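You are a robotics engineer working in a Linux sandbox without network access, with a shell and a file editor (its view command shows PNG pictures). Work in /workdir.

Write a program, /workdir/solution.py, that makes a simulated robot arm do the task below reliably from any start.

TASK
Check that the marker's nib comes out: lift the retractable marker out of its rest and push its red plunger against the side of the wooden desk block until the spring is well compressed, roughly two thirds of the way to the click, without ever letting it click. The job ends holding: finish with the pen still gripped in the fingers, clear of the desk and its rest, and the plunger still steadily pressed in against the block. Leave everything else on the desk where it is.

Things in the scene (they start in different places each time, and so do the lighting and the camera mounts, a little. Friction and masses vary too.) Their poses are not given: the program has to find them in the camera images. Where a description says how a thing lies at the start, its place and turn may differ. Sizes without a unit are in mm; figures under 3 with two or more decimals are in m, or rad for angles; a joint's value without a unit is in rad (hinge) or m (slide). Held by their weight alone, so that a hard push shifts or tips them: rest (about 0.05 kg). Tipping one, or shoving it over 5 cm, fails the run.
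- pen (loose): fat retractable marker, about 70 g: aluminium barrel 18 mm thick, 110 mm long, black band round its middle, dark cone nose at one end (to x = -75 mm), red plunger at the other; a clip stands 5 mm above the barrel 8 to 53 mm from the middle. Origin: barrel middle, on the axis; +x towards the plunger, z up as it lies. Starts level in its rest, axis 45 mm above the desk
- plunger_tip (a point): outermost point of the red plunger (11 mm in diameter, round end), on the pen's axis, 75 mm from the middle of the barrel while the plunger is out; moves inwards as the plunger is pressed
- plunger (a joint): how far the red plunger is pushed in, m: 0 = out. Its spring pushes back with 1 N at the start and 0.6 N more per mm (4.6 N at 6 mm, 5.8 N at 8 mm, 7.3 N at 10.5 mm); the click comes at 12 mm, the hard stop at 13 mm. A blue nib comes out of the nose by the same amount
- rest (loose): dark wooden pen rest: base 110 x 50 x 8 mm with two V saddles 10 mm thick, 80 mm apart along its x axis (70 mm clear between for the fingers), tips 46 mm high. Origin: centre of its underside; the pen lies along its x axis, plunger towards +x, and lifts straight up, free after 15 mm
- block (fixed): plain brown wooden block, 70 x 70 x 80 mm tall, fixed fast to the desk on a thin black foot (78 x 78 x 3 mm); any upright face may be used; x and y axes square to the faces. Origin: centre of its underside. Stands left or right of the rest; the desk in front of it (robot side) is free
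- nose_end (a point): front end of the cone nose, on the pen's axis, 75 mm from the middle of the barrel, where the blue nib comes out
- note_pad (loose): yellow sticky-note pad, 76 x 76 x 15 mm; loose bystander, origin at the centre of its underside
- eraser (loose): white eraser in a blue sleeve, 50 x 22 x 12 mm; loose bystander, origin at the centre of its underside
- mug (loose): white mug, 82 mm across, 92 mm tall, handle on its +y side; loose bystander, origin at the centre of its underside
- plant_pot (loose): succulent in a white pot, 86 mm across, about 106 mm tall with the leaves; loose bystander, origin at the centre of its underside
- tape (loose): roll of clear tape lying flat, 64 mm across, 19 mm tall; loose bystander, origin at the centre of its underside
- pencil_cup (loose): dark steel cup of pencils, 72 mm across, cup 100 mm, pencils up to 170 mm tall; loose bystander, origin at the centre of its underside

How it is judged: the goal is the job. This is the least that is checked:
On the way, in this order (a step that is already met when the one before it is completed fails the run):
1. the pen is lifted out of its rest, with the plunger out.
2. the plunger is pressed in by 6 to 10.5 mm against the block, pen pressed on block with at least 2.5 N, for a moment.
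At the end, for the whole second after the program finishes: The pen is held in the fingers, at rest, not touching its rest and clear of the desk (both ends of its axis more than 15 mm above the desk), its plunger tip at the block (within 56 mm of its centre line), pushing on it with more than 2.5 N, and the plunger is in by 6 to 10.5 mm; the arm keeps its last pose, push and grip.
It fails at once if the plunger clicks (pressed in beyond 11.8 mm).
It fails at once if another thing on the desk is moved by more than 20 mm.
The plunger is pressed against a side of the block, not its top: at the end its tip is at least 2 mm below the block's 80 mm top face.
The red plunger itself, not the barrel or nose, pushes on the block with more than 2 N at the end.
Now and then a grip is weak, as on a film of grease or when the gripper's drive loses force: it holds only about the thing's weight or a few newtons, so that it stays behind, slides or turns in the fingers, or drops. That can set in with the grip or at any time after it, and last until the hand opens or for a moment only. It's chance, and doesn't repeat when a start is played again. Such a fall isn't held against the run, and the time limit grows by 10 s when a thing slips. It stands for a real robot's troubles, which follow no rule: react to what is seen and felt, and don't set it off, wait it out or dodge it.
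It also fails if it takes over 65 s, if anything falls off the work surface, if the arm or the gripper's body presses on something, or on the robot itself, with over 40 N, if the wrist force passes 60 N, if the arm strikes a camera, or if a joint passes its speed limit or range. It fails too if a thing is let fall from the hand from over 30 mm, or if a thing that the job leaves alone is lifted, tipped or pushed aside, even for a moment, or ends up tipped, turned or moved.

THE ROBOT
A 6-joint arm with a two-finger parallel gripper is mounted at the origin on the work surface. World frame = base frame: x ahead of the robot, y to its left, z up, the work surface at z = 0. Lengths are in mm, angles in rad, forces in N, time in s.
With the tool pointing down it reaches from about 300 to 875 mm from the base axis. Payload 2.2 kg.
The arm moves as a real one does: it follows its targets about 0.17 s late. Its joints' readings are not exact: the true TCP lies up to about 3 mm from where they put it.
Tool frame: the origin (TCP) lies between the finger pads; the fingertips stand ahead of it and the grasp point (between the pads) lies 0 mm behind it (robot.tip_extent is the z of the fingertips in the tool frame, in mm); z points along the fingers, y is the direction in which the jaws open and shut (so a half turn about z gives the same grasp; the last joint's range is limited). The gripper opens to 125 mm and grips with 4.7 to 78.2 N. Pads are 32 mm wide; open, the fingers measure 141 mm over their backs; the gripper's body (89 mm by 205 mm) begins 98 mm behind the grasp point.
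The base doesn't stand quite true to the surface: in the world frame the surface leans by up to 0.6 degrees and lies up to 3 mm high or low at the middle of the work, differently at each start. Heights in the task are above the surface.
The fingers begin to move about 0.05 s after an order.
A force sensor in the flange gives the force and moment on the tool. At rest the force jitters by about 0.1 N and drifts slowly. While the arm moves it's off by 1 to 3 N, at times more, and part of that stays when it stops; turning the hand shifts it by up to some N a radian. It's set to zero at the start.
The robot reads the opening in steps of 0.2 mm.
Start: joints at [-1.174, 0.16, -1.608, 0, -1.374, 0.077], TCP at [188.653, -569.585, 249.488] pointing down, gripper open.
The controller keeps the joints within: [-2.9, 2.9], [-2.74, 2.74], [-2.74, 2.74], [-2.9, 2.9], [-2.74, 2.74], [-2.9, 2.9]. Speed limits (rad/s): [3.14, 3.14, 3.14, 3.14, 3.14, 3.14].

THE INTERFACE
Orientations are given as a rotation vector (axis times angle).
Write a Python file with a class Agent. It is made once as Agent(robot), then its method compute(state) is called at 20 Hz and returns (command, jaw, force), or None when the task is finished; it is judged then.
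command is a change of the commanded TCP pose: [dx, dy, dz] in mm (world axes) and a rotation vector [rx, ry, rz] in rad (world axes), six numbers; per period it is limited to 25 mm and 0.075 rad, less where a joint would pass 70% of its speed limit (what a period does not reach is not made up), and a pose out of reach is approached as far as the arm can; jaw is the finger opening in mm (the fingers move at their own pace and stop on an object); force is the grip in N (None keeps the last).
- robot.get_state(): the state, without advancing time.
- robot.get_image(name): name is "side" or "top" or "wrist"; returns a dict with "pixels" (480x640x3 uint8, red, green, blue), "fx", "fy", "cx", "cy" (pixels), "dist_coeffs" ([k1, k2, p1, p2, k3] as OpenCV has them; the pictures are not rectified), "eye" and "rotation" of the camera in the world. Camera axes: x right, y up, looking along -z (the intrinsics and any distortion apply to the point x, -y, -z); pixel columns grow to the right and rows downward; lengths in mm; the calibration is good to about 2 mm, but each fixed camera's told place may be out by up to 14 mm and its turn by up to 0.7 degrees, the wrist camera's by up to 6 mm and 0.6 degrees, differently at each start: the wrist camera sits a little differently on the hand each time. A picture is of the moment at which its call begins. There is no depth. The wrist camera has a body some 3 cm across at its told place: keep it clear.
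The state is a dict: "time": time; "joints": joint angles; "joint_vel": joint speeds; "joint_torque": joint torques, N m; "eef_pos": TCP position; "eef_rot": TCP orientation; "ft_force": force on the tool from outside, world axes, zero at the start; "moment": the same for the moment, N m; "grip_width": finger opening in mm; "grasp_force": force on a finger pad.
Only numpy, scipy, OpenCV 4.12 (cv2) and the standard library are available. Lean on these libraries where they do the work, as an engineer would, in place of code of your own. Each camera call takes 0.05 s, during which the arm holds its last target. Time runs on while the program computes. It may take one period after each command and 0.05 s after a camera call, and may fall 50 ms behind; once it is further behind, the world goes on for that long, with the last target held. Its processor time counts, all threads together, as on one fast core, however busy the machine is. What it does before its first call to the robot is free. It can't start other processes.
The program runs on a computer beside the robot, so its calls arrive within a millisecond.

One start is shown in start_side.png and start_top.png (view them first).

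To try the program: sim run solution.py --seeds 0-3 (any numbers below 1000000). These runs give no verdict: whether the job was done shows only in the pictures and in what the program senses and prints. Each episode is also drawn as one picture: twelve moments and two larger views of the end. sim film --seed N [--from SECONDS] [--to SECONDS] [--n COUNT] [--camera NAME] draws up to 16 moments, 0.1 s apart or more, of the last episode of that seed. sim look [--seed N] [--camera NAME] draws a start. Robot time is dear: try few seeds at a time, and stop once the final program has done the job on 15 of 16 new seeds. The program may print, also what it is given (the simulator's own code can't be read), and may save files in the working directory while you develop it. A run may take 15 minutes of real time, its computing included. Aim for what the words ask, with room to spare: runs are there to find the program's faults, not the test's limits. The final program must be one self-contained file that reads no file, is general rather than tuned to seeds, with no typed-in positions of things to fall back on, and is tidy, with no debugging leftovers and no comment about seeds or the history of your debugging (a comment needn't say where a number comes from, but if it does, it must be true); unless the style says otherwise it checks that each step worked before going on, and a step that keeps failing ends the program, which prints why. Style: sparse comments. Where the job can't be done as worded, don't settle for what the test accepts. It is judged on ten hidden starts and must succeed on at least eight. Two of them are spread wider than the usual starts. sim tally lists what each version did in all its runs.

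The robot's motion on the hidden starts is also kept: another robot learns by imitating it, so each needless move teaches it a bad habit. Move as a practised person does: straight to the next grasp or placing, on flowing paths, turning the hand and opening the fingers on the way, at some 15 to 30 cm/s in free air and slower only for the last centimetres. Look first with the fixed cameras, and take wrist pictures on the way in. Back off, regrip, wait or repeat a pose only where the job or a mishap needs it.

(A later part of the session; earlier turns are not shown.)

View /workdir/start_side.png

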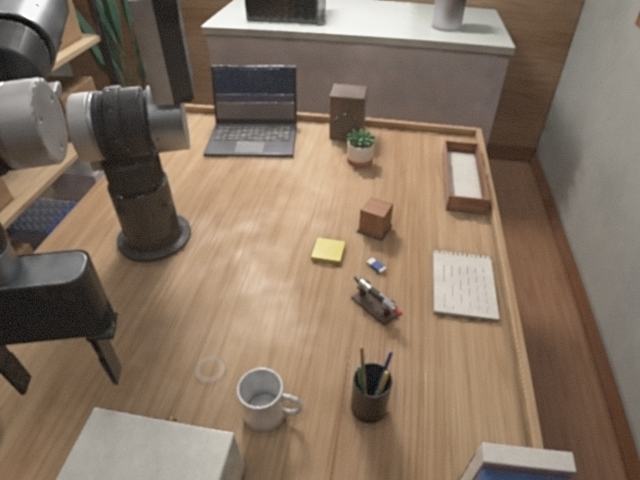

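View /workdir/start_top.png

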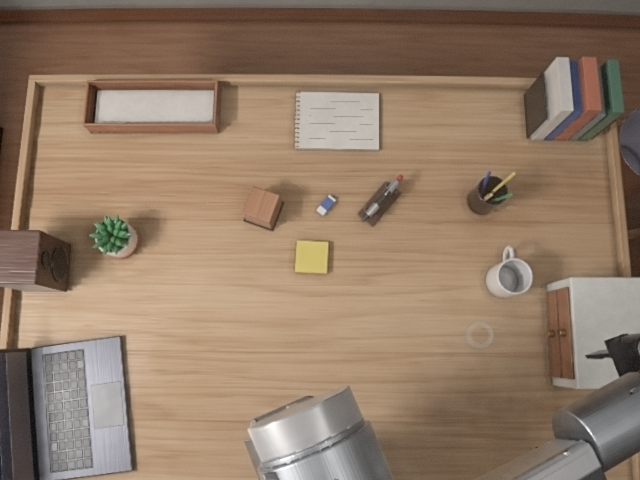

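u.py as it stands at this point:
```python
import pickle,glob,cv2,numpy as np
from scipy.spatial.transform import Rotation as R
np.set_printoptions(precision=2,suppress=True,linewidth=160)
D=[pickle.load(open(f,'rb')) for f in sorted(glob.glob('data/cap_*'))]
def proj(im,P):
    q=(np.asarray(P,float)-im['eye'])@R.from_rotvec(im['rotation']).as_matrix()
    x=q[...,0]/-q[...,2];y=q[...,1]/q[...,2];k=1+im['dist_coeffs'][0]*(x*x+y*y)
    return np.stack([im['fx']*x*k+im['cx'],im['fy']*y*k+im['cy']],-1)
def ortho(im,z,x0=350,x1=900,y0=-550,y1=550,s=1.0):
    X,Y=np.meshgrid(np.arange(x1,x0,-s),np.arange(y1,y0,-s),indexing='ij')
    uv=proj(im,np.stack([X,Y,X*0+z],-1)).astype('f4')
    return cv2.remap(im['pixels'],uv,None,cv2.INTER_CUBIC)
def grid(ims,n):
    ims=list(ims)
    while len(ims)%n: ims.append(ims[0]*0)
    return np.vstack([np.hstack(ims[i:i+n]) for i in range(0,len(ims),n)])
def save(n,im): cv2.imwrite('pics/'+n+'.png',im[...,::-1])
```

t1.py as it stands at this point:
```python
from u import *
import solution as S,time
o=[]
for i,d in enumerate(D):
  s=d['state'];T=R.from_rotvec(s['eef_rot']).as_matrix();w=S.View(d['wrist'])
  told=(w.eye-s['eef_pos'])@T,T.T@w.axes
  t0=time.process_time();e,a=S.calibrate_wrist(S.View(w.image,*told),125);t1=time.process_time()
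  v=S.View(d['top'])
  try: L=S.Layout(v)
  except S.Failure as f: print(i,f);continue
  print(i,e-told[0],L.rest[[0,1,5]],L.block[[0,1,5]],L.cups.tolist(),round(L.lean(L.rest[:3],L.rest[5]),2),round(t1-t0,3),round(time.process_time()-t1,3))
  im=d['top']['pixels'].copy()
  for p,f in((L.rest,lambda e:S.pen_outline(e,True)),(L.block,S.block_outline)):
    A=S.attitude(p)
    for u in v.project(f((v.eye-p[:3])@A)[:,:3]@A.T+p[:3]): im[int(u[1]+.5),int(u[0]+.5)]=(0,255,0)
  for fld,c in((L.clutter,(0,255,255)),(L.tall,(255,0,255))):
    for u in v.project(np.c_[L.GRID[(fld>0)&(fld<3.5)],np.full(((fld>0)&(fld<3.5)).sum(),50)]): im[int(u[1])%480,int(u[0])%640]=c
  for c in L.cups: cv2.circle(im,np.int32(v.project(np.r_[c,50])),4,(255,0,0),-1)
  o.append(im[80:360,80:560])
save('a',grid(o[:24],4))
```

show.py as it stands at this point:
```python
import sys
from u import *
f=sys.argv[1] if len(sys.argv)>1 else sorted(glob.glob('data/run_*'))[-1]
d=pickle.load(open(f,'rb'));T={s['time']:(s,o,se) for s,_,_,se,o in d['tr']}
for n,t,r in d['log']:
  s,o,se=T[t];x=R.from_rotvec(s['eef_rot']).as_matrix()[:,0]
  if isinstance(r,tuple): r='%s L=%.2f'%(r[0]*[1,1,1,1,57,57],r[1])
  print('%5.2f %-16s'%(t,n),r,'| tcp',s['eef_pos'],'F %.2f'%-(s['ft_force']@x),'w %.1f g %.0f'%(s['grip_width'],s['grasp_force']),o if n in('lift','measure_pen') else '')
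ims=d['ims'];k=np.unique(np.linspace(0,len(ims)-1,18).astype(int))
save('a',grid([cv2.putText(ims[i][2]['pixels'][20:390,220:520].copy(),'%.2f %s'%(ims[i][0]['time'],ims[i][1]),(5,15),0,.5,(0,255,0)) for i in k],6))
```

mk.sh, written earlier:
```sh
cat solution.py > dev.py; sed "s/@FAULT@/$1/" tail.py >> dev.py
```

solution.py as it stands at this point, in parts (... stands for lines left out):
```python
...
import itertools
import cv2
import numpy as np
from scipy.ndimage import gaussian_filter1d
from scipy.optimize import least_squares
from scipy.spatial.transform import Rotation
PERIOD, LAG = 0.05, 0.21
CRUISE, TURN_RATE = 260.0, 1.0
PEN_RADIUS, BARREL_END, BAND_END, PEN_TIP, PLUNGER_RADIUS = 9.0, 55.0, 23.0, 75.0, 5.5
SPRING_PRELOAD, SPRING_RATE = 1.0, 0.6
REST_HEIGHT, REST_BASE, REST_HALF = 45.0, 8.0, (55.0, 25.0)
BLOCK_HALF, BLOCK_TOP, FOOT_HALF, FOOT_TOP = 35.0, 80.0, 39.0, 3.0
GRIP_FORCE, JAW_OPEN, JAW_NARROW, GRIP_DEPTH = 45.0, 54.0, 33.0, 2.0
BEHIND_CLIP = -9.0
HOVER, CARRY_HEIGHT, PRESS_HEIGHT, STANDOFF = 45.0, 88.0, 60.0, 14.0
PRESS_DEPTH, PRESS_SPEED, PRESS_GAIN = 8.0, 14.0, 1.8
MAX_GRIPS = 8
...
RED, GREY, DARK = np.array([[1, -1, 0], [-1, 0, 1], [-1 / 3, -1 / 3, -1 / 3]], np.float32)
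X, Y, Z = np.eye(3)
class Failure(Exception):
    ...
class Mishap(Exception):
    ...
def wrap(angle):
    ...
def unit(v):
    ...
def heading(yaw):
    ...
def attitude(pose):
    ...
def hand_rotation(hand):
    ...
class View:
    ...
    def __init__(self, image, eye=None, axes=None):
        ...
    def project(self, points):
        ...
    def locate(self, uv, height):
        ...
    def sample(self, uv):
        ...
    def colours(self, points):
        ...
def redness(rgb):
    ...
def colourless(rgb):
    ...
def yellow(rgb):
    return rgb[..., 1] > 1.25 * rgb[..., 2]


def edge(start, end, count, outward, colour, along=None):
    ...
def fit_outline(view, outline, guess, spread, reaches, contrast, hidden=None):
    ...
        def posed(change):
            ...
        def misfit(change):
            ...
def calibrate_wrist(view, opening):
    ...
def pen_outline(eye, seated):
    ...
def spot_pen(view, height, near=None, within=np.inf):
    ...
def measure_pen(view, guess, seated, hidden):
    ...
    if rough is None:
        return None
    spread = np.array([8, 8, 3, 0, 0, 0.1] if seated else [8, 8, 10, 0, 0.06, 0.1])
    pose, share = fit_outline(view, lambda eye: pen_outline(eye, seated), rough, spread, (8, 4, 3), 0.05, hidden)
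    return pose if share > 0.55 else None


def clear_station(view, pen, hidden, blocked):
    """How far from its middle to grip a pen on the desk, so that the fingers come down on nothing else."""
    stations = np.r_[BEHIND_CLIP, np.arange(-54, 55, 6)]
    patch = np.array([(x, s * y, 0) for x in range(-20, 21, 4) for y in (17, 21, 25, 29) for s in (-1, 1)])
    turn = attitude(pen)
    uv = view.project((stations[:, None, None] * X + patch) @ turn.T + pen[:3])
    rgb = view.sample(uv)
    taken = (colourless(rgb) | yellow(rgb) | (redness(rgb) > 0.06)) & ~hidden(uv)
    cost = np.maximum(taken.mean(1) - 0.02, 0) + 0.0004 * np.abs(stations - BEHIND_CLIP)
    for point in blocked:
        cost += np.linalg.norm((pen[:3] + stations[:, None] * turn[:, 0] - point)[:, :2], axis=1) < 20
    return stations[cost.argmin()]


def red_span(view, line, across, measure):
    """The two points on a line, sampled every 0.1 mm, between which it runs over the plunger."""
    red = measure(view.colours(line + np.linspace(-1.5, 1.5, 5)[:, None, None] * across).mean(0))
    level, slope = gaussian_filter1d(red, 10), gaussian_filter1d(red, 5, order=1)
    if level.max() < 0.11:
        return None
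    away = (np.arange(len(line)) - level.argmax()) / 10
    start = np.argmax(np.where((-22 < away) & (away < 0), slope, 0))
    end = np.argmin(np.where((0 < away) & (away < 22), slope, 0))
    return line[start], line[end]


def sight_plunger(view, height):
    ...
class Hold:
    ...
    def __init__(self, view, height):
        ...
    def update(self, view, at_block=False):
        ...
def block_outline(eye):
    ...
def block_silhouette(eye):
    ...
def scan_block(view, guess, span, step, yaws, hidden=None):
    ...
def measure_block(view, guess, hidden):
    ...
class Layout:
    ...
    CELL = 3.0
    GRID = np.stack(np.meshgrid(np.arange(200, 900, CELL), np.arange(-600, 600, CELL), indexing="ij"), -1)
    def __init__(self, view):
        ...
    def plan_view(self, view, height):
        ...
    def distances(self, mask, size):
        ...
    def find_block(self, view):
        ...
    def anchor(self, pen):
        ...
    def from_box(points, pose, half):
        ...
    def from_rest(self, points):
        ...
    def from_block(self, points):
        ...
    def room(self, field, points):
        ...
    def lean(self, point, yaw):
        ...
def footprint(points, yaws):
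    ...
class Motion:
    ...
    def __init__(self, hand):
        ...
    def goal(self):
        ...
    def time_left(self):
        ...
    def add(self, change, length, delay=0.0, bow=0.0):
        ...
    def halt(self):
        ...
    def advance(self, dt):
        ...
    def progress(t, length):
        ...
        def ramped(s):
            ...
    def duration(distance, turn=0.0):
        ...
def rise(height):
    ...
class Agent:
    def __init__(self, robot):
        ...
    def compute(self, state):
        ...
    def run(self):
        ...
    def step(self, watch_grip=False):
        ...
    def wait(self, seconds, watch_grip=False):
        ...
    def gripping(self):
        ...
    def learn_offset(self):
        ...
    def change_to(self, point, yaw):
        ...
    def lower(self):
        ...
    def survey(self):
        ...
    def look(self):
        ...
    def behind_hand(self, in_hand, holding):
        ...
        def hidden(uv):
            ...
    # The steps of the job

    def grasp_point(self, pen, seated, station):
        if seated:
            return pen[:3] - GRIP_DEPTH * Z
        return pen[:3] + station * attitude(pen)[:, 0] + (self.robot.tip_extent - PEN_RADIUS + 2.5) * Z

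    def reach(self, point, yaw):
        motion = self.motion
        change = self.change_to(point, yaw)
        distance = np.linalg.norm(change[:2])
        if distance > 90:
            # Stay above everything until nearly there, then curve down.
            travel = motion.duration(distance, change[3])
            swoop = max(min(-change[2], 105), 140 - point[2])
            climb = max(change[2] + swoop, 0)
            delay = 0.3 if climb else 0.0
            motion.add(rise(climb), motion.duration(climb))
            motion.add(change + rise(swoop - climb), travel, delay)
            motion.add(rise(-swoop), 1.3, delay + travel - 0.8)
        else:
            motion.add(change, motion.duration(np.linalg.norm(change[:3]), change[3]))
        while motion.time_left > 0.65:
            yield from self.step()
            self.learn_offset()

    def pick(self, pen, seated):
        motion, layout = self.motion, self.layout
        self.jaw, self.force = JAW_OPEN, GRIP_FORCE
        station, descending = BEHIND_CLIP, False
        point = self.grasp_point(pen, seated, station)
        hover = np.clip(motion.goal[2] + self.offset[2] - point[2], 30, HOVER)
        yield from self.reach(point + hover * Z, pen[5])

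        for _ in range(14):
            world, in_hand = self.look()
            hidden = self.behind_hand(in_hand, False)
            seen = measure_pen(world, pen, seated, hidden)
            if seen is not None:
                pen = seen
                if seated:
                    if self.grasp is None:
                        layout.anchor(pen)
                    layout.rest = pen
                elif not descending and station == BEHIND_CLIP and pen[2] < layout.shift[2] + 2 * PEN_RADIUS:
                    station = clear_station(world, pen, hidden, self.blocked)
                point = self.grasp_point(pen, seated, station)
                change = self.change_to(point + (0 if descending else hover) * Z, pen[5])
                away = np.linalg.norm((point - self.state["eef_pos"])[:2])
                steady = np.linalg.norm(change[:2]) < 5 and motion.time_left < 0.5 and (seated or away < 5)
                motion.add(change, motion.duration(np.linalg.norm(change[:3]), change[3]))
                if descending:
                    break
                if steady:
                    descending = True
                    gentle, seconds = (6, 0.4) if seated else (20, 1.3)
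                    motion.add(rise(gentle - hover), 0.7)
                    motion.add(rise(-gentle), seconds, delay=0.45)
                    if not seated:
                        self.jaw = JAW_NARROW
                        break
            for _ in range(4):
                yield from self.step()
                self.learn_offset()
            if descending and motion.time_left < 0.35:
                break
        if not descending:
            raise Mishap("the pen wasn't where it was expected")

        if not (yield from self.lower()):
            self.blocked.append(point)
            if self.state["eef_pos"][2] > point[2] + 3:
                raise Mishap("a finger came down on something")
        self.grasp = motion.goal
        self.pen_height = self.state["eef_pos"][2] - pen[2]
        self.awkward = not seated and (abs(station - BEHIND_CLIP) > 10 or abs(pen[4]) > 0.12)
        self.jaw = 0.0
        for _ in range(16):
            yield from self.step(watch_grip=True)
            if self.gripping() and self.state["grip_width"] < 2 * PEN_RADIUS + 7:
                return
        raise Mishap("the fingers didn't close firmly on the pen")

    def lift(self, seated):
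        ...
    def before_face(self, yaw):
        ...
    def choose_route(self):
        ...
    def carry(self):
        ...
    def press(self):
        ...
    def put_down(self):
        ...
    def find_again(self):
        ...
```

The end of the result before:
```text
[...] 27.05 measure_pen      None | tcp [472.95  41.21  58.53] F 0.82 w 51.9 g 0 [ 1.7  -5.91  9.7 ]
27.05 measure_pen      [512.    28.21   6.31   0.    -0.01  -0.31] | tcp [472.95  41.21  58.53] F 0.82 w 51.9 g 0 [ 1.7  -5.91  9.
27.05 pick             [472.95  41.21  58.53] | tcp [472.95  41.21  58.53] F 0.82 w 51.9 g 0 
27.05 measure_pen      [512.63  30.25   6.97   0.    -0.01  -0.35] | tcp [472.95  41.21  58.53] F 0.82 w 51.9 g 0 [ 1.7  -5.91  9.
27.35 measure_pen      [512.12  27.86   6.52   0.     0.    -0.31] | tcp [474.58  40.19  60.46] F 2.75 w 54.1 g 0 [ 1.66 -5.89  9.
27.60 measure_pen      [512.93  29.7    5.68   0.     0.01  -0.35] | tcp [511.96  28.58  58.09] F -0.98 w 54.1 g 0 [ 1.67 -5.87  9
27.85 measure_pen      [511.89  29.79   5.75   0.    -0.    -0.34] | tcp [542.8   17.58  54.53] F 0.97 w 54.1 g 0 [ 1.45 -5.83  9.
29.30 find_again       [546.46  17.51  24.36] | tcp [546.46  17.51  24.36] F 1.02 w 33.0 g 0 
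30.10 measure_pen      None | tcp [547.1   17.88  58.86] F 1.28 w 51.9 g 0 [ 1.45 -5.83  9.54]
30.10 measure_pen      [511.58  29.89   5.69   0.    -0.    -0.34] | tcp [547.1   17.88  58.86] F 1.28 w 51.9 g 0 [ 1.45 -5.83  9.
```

```bash
cd /workdir; cat > t6.py <<'E'
from u import *
import solution as S
o=[]
for fn,ts in(('data/run_1799224999417691496.pkl',(6.76,7.51,12.81)),('data/run_1799224996001029515.pkl',(8.75,9.5,15.6))):
  d=pickle.load(open(fn,'rb'))
  for st,ph,im,eye,ax in d['ims']:
    if min(abs(st['time']-t) for t in ts)<.02:
      w=S.View(im,eye,ax);h=S.View(im,*d['mount']);A=S.Agent(None);A.state=st;hid=A.behind_hand(h,False)
      p=[r for n,t,r in d['log'] if n=='measure_pen' and t==st['time']][-1]
      rgb=im['pixels']/w.desk;print(w.desk,rgb[200,320],S.clear_station(w,p,hid,[]))
      m=im['pixels'].copy();m[S.yellow(rgb)]=(255,255,0);m[S.colourless(rgb)]=(0,0,255);m[S.redness(rgb)>.06]=(255,0,0)
      o+= [np.vstack([im['pixels'][40:400,200:500],m[40:400,200:500]])]
save('a',np.hstack(o))
E
python3 t6.py
```

View /workdir/pics/a.png

```text
[172. 144. 114.] [0.99 1.03 0.84] -9.0
[173. 145. 115.] [0.98 0.97 0.99] -9.0
[172. 144. 113.] [1.04 1.08 0.9 ] -9.0
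[169. 140. 114.] [0.82 0.83 0.84] -36.0
[172.5 143.  112. ] [1.01 1.02 1.1 ] 18.0
[173. 144. 119.] [1.03 1.05 1.08] 18.0
```

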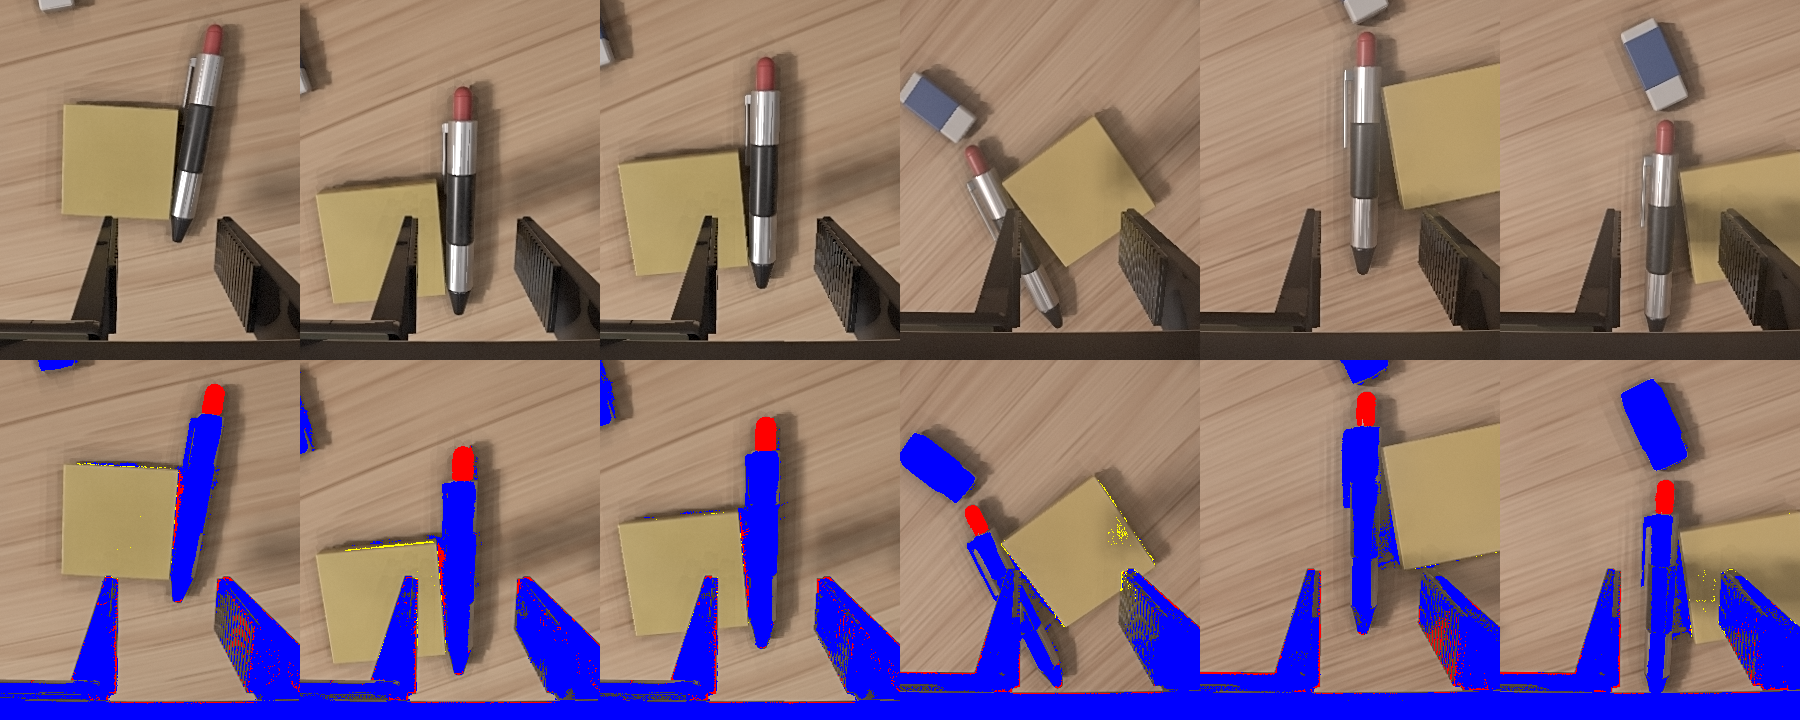

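```bash
cd /workdir; python3 - <<'E'
s=open('solution.py').read()
def rep(a,b):
    global s
    assert s.count(a)==1,a
    s=s.replace(a,b)
def between(a,b,new):
    global s
    i=s.index(a);j=s.index(b,i);s=s[:i]+new+s[j:]
rep("> 1.25 * rgb[..., 2]","> 1.11 * rgb[..., 2]")
between("def clear_station(","def red_span(","")
rep("    def reach(self",'''    def clear_station(self, view, hidden, pen, chosen):
        """How far from its middle to grip a pen on the desk, so that the fingers come down on nothing else."""
        stations = np.r_[BEHIND_CLIP, np.arange(-60, 61, 6)]
        patch = np.array([(x, s * y, 0) for x in range(-20, 21, 4) for y in (17, 21, 25, 28) for s in (-1, 1)])
        points = (stations[:, None, None] * X + patch) @ attitude(pen).T + pen[:3]
        uv = view.project(points)
        rgb = view.sample(uv)
        taken = np.where(hidden(uv), self.layout.room(self.layout.clutter, points) == 0,
                         colourless(rgb) | yellow(rgb) | (redness(rgb) > 0.06))
        cost = np.maximum(taken.mean(1) - 0.01, 0) + 0.0004 * np.abs(stations - BEHIND_CLIP)
        cost += 0.015 * (stations != chosen)
        for point in self.blocked:
            cost += np.linalg.norm((points.mean(1) - point)[:, :2], axis=1) < 10
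        return stations[cost.argmin()]

    def reach(self''')
rep("not descending and station == BEHIND_CLIP and pen[2]","pen[2]")
rep("clear_station(world, pen, hidden, self.blocked)","self.clear_station(world, hidden, pen, station)")
open('solution.py','w').write(s)
E
sed -i 's/S.clear_station(w,p,hid,\[\])/0/' t6.py; python3 t6.py >/dev/null; cp pics/a.png pics/b.png; python3 t1.py >/dev/null
sh mk.sh drop; sim run dev.py --seeds 2,9 | tee out.txt;  for f in $(grep -o 'data/run.*' out.txt); do python3 show.py $f | awk '!/held/ || /False/' | cut -c1-110; echo; done; python3 t1.py >/dev/null
```

View /workdir/pics/b.png

View /workdir/pics/a.png

```text
seed 2: ran (21.95 s, 0.1 s of it while the program computed)
  peaks (forces smoothed over 0.04 s; joint_speed as a share of its limit): {'wrist_N': 14.08, 'joint_speed': 0.2}
  printed:
    6.0 s: the pen left the fingers; gripping again.
    12.5 s: the pen didn't come up firm and level; gripping again.
    Holding the plunger 8.2 mm in, pushing with about 6.1 N.
    data/run_1799225056399128585.pkl
seed 9: ran (23.74 s, 0.09 s of it while the program computed)
  peaks (forces smoothed over 0.04 s; joint_speed as a share of its limit): {'wrist_N': 5.68, 'joint_speed': 0.23}
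  printed:
    7.7 s: the pen left the fingers; gripping again.
    14.6 s: the pen didn't come up firm and level; gripping again.
    Holding the plunger 8.1 mm in, pushing with about 5.6 N.
    data/run_1799225059494196627.pkl
seed 2 drawn, picture: /workdir/pics/film_40_2.png
seed 9 drawn, picture: /workdir/pics/film_40_9.png
2 run
 0.00 pick             [ 189.49 -568.98  249.28] | tcp [ 189.49 -568.98  249.28] F -0.00 w 125.0 g 0 
 2.55 measure_pen      [ 530.69 -276.11   38.72    0.      0.     -0.58] | tcp [ 539.65 -281.14  163.84] F 1.3
 2.80 measure_pen      [ 530.62 -275.97   38.76    0.      0.     -0.59] | tcp [ 547.89 -276.67  126.44] F -0.
 3.05 measure_pen      [ 530.96 -275.81   39.46    0.      0.     -0.59] | tcp [ 534.65 -276.88   91.8 ] F -0.
 4.00 lift             [ 530.39 -276.92   37.25] | tcp [ 530.39 -276.92   37.25] F 0.16 w 17.3 g 45 [-0.    0.
 4.50 carry            [ 529.05 -276.17   58.11] | tcp [ 529.05 -276.17   58.11] F 2.34 w 17.3 g 45 
 6.00 find_again       [459.56 -26.67  83.67] | tcp [459.56 -26.67  83.67] F 0.49 w 9.1 g 0 
 6.55 measure_pen      None | tcp [454.39  12.23  82.37] F 0.09 w 51.9 g 0 [-0.    0.03  0.86]
 6.55 measure_pen      [498.76 -23.25   5.65   0.    -0.01  -0.37] | tcp [454.39  12.23  82.37] F 0.09 w 51.9 
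 6.55 pick             [454.39  12.23  82.37] | tcp [454.39  12.23  82.37] F 0.09 w 51.9 g 0 
 6.70 measure_pen      [498.71 -23.37   5.72   0.    -0.01  -0.37] | tcp [454.39  12.13  82.04] F 0.24 w 53.8 
 6.95 measure_pen      [499.06 -23.39   5.57   0.    -0.01  -0.38] | tcp [461.39   6.64  76.37] F 1.30 w 54.1 
 7.20 measure_pen      [498.95 -23.7    5.98   0.    -0.01  -0.37] | tcp [499.26 -19.03  61.68] F -1.40 w 54.1
 7.45 measure_pen      [499.43 -22.06   7.37   0.    -0.03  -0.4 ] | tcp [532.22 -37.76  53.56] F -0.76 w 54.1
 7.70 measure_pen      [500.12 -22.08   7.07   0.    -0.08  -0.39] | tcp [537.39 -39.11  55.81] F 0.76 w 54.1 
 9.70 lift             [539.18 -38.72  15.34] | tcp [539.18 -38.72  15.34] F 0.06 w 17.3 g 46 [-1.21 -0.17 -0.
10.35 put_down         [539.88 -38.46  59.78] | tcp [539.88 -38.46  59.78] F 0.40 w 17.3 g 45 
12.50 find_again       [523.97 -75.62  15.36] | tcp [523.97 -75.62  15.36] F 0.17 w 17.8 g 10 
13.35 measure_pen      None | tcp [525.08 -75.69  57.42] F 0.22 w 51.9 g 0 [-1.21 -0.17 -0.08]
13.35 measure_pen      [482.11 -57.73   5.63   0.    -0.02  -0.4 ] | tcp [525.08 -75.69  57.42] F 0.22 w 51.9 
13.35 pick             [525.08 -75.69  57.42] | tcp [525.08 -75.69  57.42] F 0.22 w 51.9 g 0 
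13.50 measure_pen      [482.32 -57.6    5.71   0.    -0.03  -0.4 ] | tcp [523.7  -75.61  59.19] F 0.40 w 53.8 
13.75 measure_pen      [481.86 -57.34   5.39   0.    -0.03  -0.4 ] | tcp [514.25 -72.48  59.18] F -0.59 w 54.1
14.00 measure_pen      [481.55 -57.87   5.44   0.    -0.01  -0.39] | tcp [486.92 -59.53  56.99] F 1.60 w 54.1 
14.25 measure_pen      [482.32 -58.09   5.88   0.    -0.01  -0.39] | tcp [475.04 -54.23  55.44] F 0.11 w 54.1 
16.25 lift             [474.04 -54.66  10.31] | tcp [474.04 -54.66  10.31] F 0.83 w 17.3 g 45 [-0.73 -0.57  0.
16.90 carry            [474.32 -54.62  55.02] | tcp [474.32 -54.62  55.02] F 0.58 w 17.3 g 45 
18.10 measure_block    [589.42 262.02  -5.54   0.     0.     0.09] | tcp [462.97 125.14  82.17] F 0.17 w 17.3 
18.40 measure_block    [590.14 260.46  -5.54   0.     0.     0.09] | tcp [458.48 197.6   77.93] F -0.05 w 17.3
18.40 press            [458.48 197.6   77.93] | tcp [458.48 197.6   77.93] F -0.05 w 17.3 g 45 

 0.00 pick             [ 187.28 -564.12  240.42] | tcp [ 187.28 -564.12  240.42] F -0.00 w 125.0 g 0 
 4.19 measure_pen      [581.49 215.37  40.88   0.     0.     0.27] | tcp [593.19 209.43 168.  ] F 0.14 w 54.1 
 4.44 measure_pen      [581.25 215.07  40.75   0.     0.     0.27] | tcp [600.64 217.5  132.76] F -2.29 w 54.1
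 4.69 measure_pen      [581.14 215.08  40.78   0.     0.     0.28] | tcp [587.58 215.1   95.2 ] F 0.70 w 54.1 
 5.69 lift             [582.27 214.29  39.24] | tcp [582.27 214.29  39.24] F 0.89 w 17.3 g 45 [ 0.75 -4.9   9.
 6.19 carry            [581.01 213.86  60.18] | tcp [581.01 213.86  60.18] F 0.56 w 17.3 g 45 
 7.69 find_again       [519.75  15.22  84.94] | tcp [519.75  15.22  84.94] F 1.32 w 9.1 g 0 
 8.24 measure_pen      None | tcp [510.1  -15.75  84.16] F 1.18 w 51.9 g 0 [ 0.75 -4.9   9.42]
 8.24 measure_pen      [513.44  33.55   8.67   0.    -0.01  -0.41] | tcp [510.1  -15.75  84.16] F 1.18 w 51.9 
 8.24 pick             [510.1  -15.75  84.16] | tcp [510.1  -15.75  84.16] F 1.18 w 51.9 g 0 
 8.74 measure_pen      [513.28  33.59   8.6    0.    -0.01  -0.4 ] | tcp [509.23  -8.74  79.3 ] F 1.40 w 54.1 
 8.99 measure_pen      [512.42  32.19   6.01   0.    -0.01  -0.36] | tcp [507.12  11.01  70.32] F 0.20 w 54.1 
 9.24 measure_pen      [511.72  30.06   6.42   0.     0.01  -0.33] | tcp [486.59  37.72  59.74] F 1.74 w 54.1 
 9.49 measure_pen      [511.81  28.06   6.78   0.    -0.    -0.31] | tcp [464.93  49.59  55.69] F 2.40 w 54.1 
 9.74 measure_pen      [511.93  27.62   6.26   0.     0.    -0.31] | tcp [461.79  48.41  56.42] F 0.97 w 54.1 
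11.74 lift             [460.44  43.99  10.94] | tcp [460.44  43.99  10.94] F 1.33 w 17.1 g 45 [ 1.72 -5.81  9.
12.44 put_down         [460.58  44.09  62.8 ] | tcp [460.58  44.09  62.8 ] F 1.77 w 17.1 g 45 
14.64 find_again       [447.36  69.03  10.99] | tcp [447.36  69.03  10.99] F 1.26 w 17.6 g 10 
15.54 measure_pen      None | tcp [448.28  69.47  58.07] F 1.48 w 51.9 g 0 [ 1.72 -5.81  9.5 ]
15.54 measure_pen      [499.48  52.04   7.28   0.     0.01  -0.27] | tcp [448.28  69.47  58.07] F 1.48 w 51.9 
15.54 pick             [448.28  69.47  58.07] | tcp [448.28  69.47  58.07] F 1.48 w 51.9 g 0 
15.64 measure_pen      [499.16  50.67   6.45   0.    -0.    -0.25] | tcp [447.47  69.26  60.  ] F 0.85 w 53.8 
15.89 measure_pen      [499.74  52.08   6.61   0.     0.    -0.27] | tcp [452.87  67.64  60.4 ] F 2.06 w 54.1 
16.14 measure_pen      [499.6   51.41   6.51   0.     0.    -0.26] | tcp [477.77  57.35  56.89] F 0.10 w 54.1 
16.39 measure_pen      [499.1   51.87   6.72   0.    -0.    -0.27] | tcp [489.88  54.14  55.74] F 1.17 w 54.1 
18.39 lift             [490.77  53.96  11.46] | tcp [490.77  53.96  11.46] F 1.07 w 17.3 g 45 [ 1.36 -5.66  9.
19.04 carry            [491.08  54.33  56.32] | tcp [491.08  54.33  56.32] F 0.84 w 17.3 g 45 
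20.09 measure_block    [ 518.11 -221.48   -4.22    0.      0.      0.27] | tcp [486.07 -22.31  84.26] F 1.31 w
20.39 measure_block    [ 518.18 -220.35   -4.22    0.      0.      0.27] | tcp [483.51 -62.54  79.8 ] F 1.38 w
20.39 press            [483.51 -62.54  79.8 ] | tcp [483.51 -62.54  79.8 ] F 1.38 w 17.3 g 45
```

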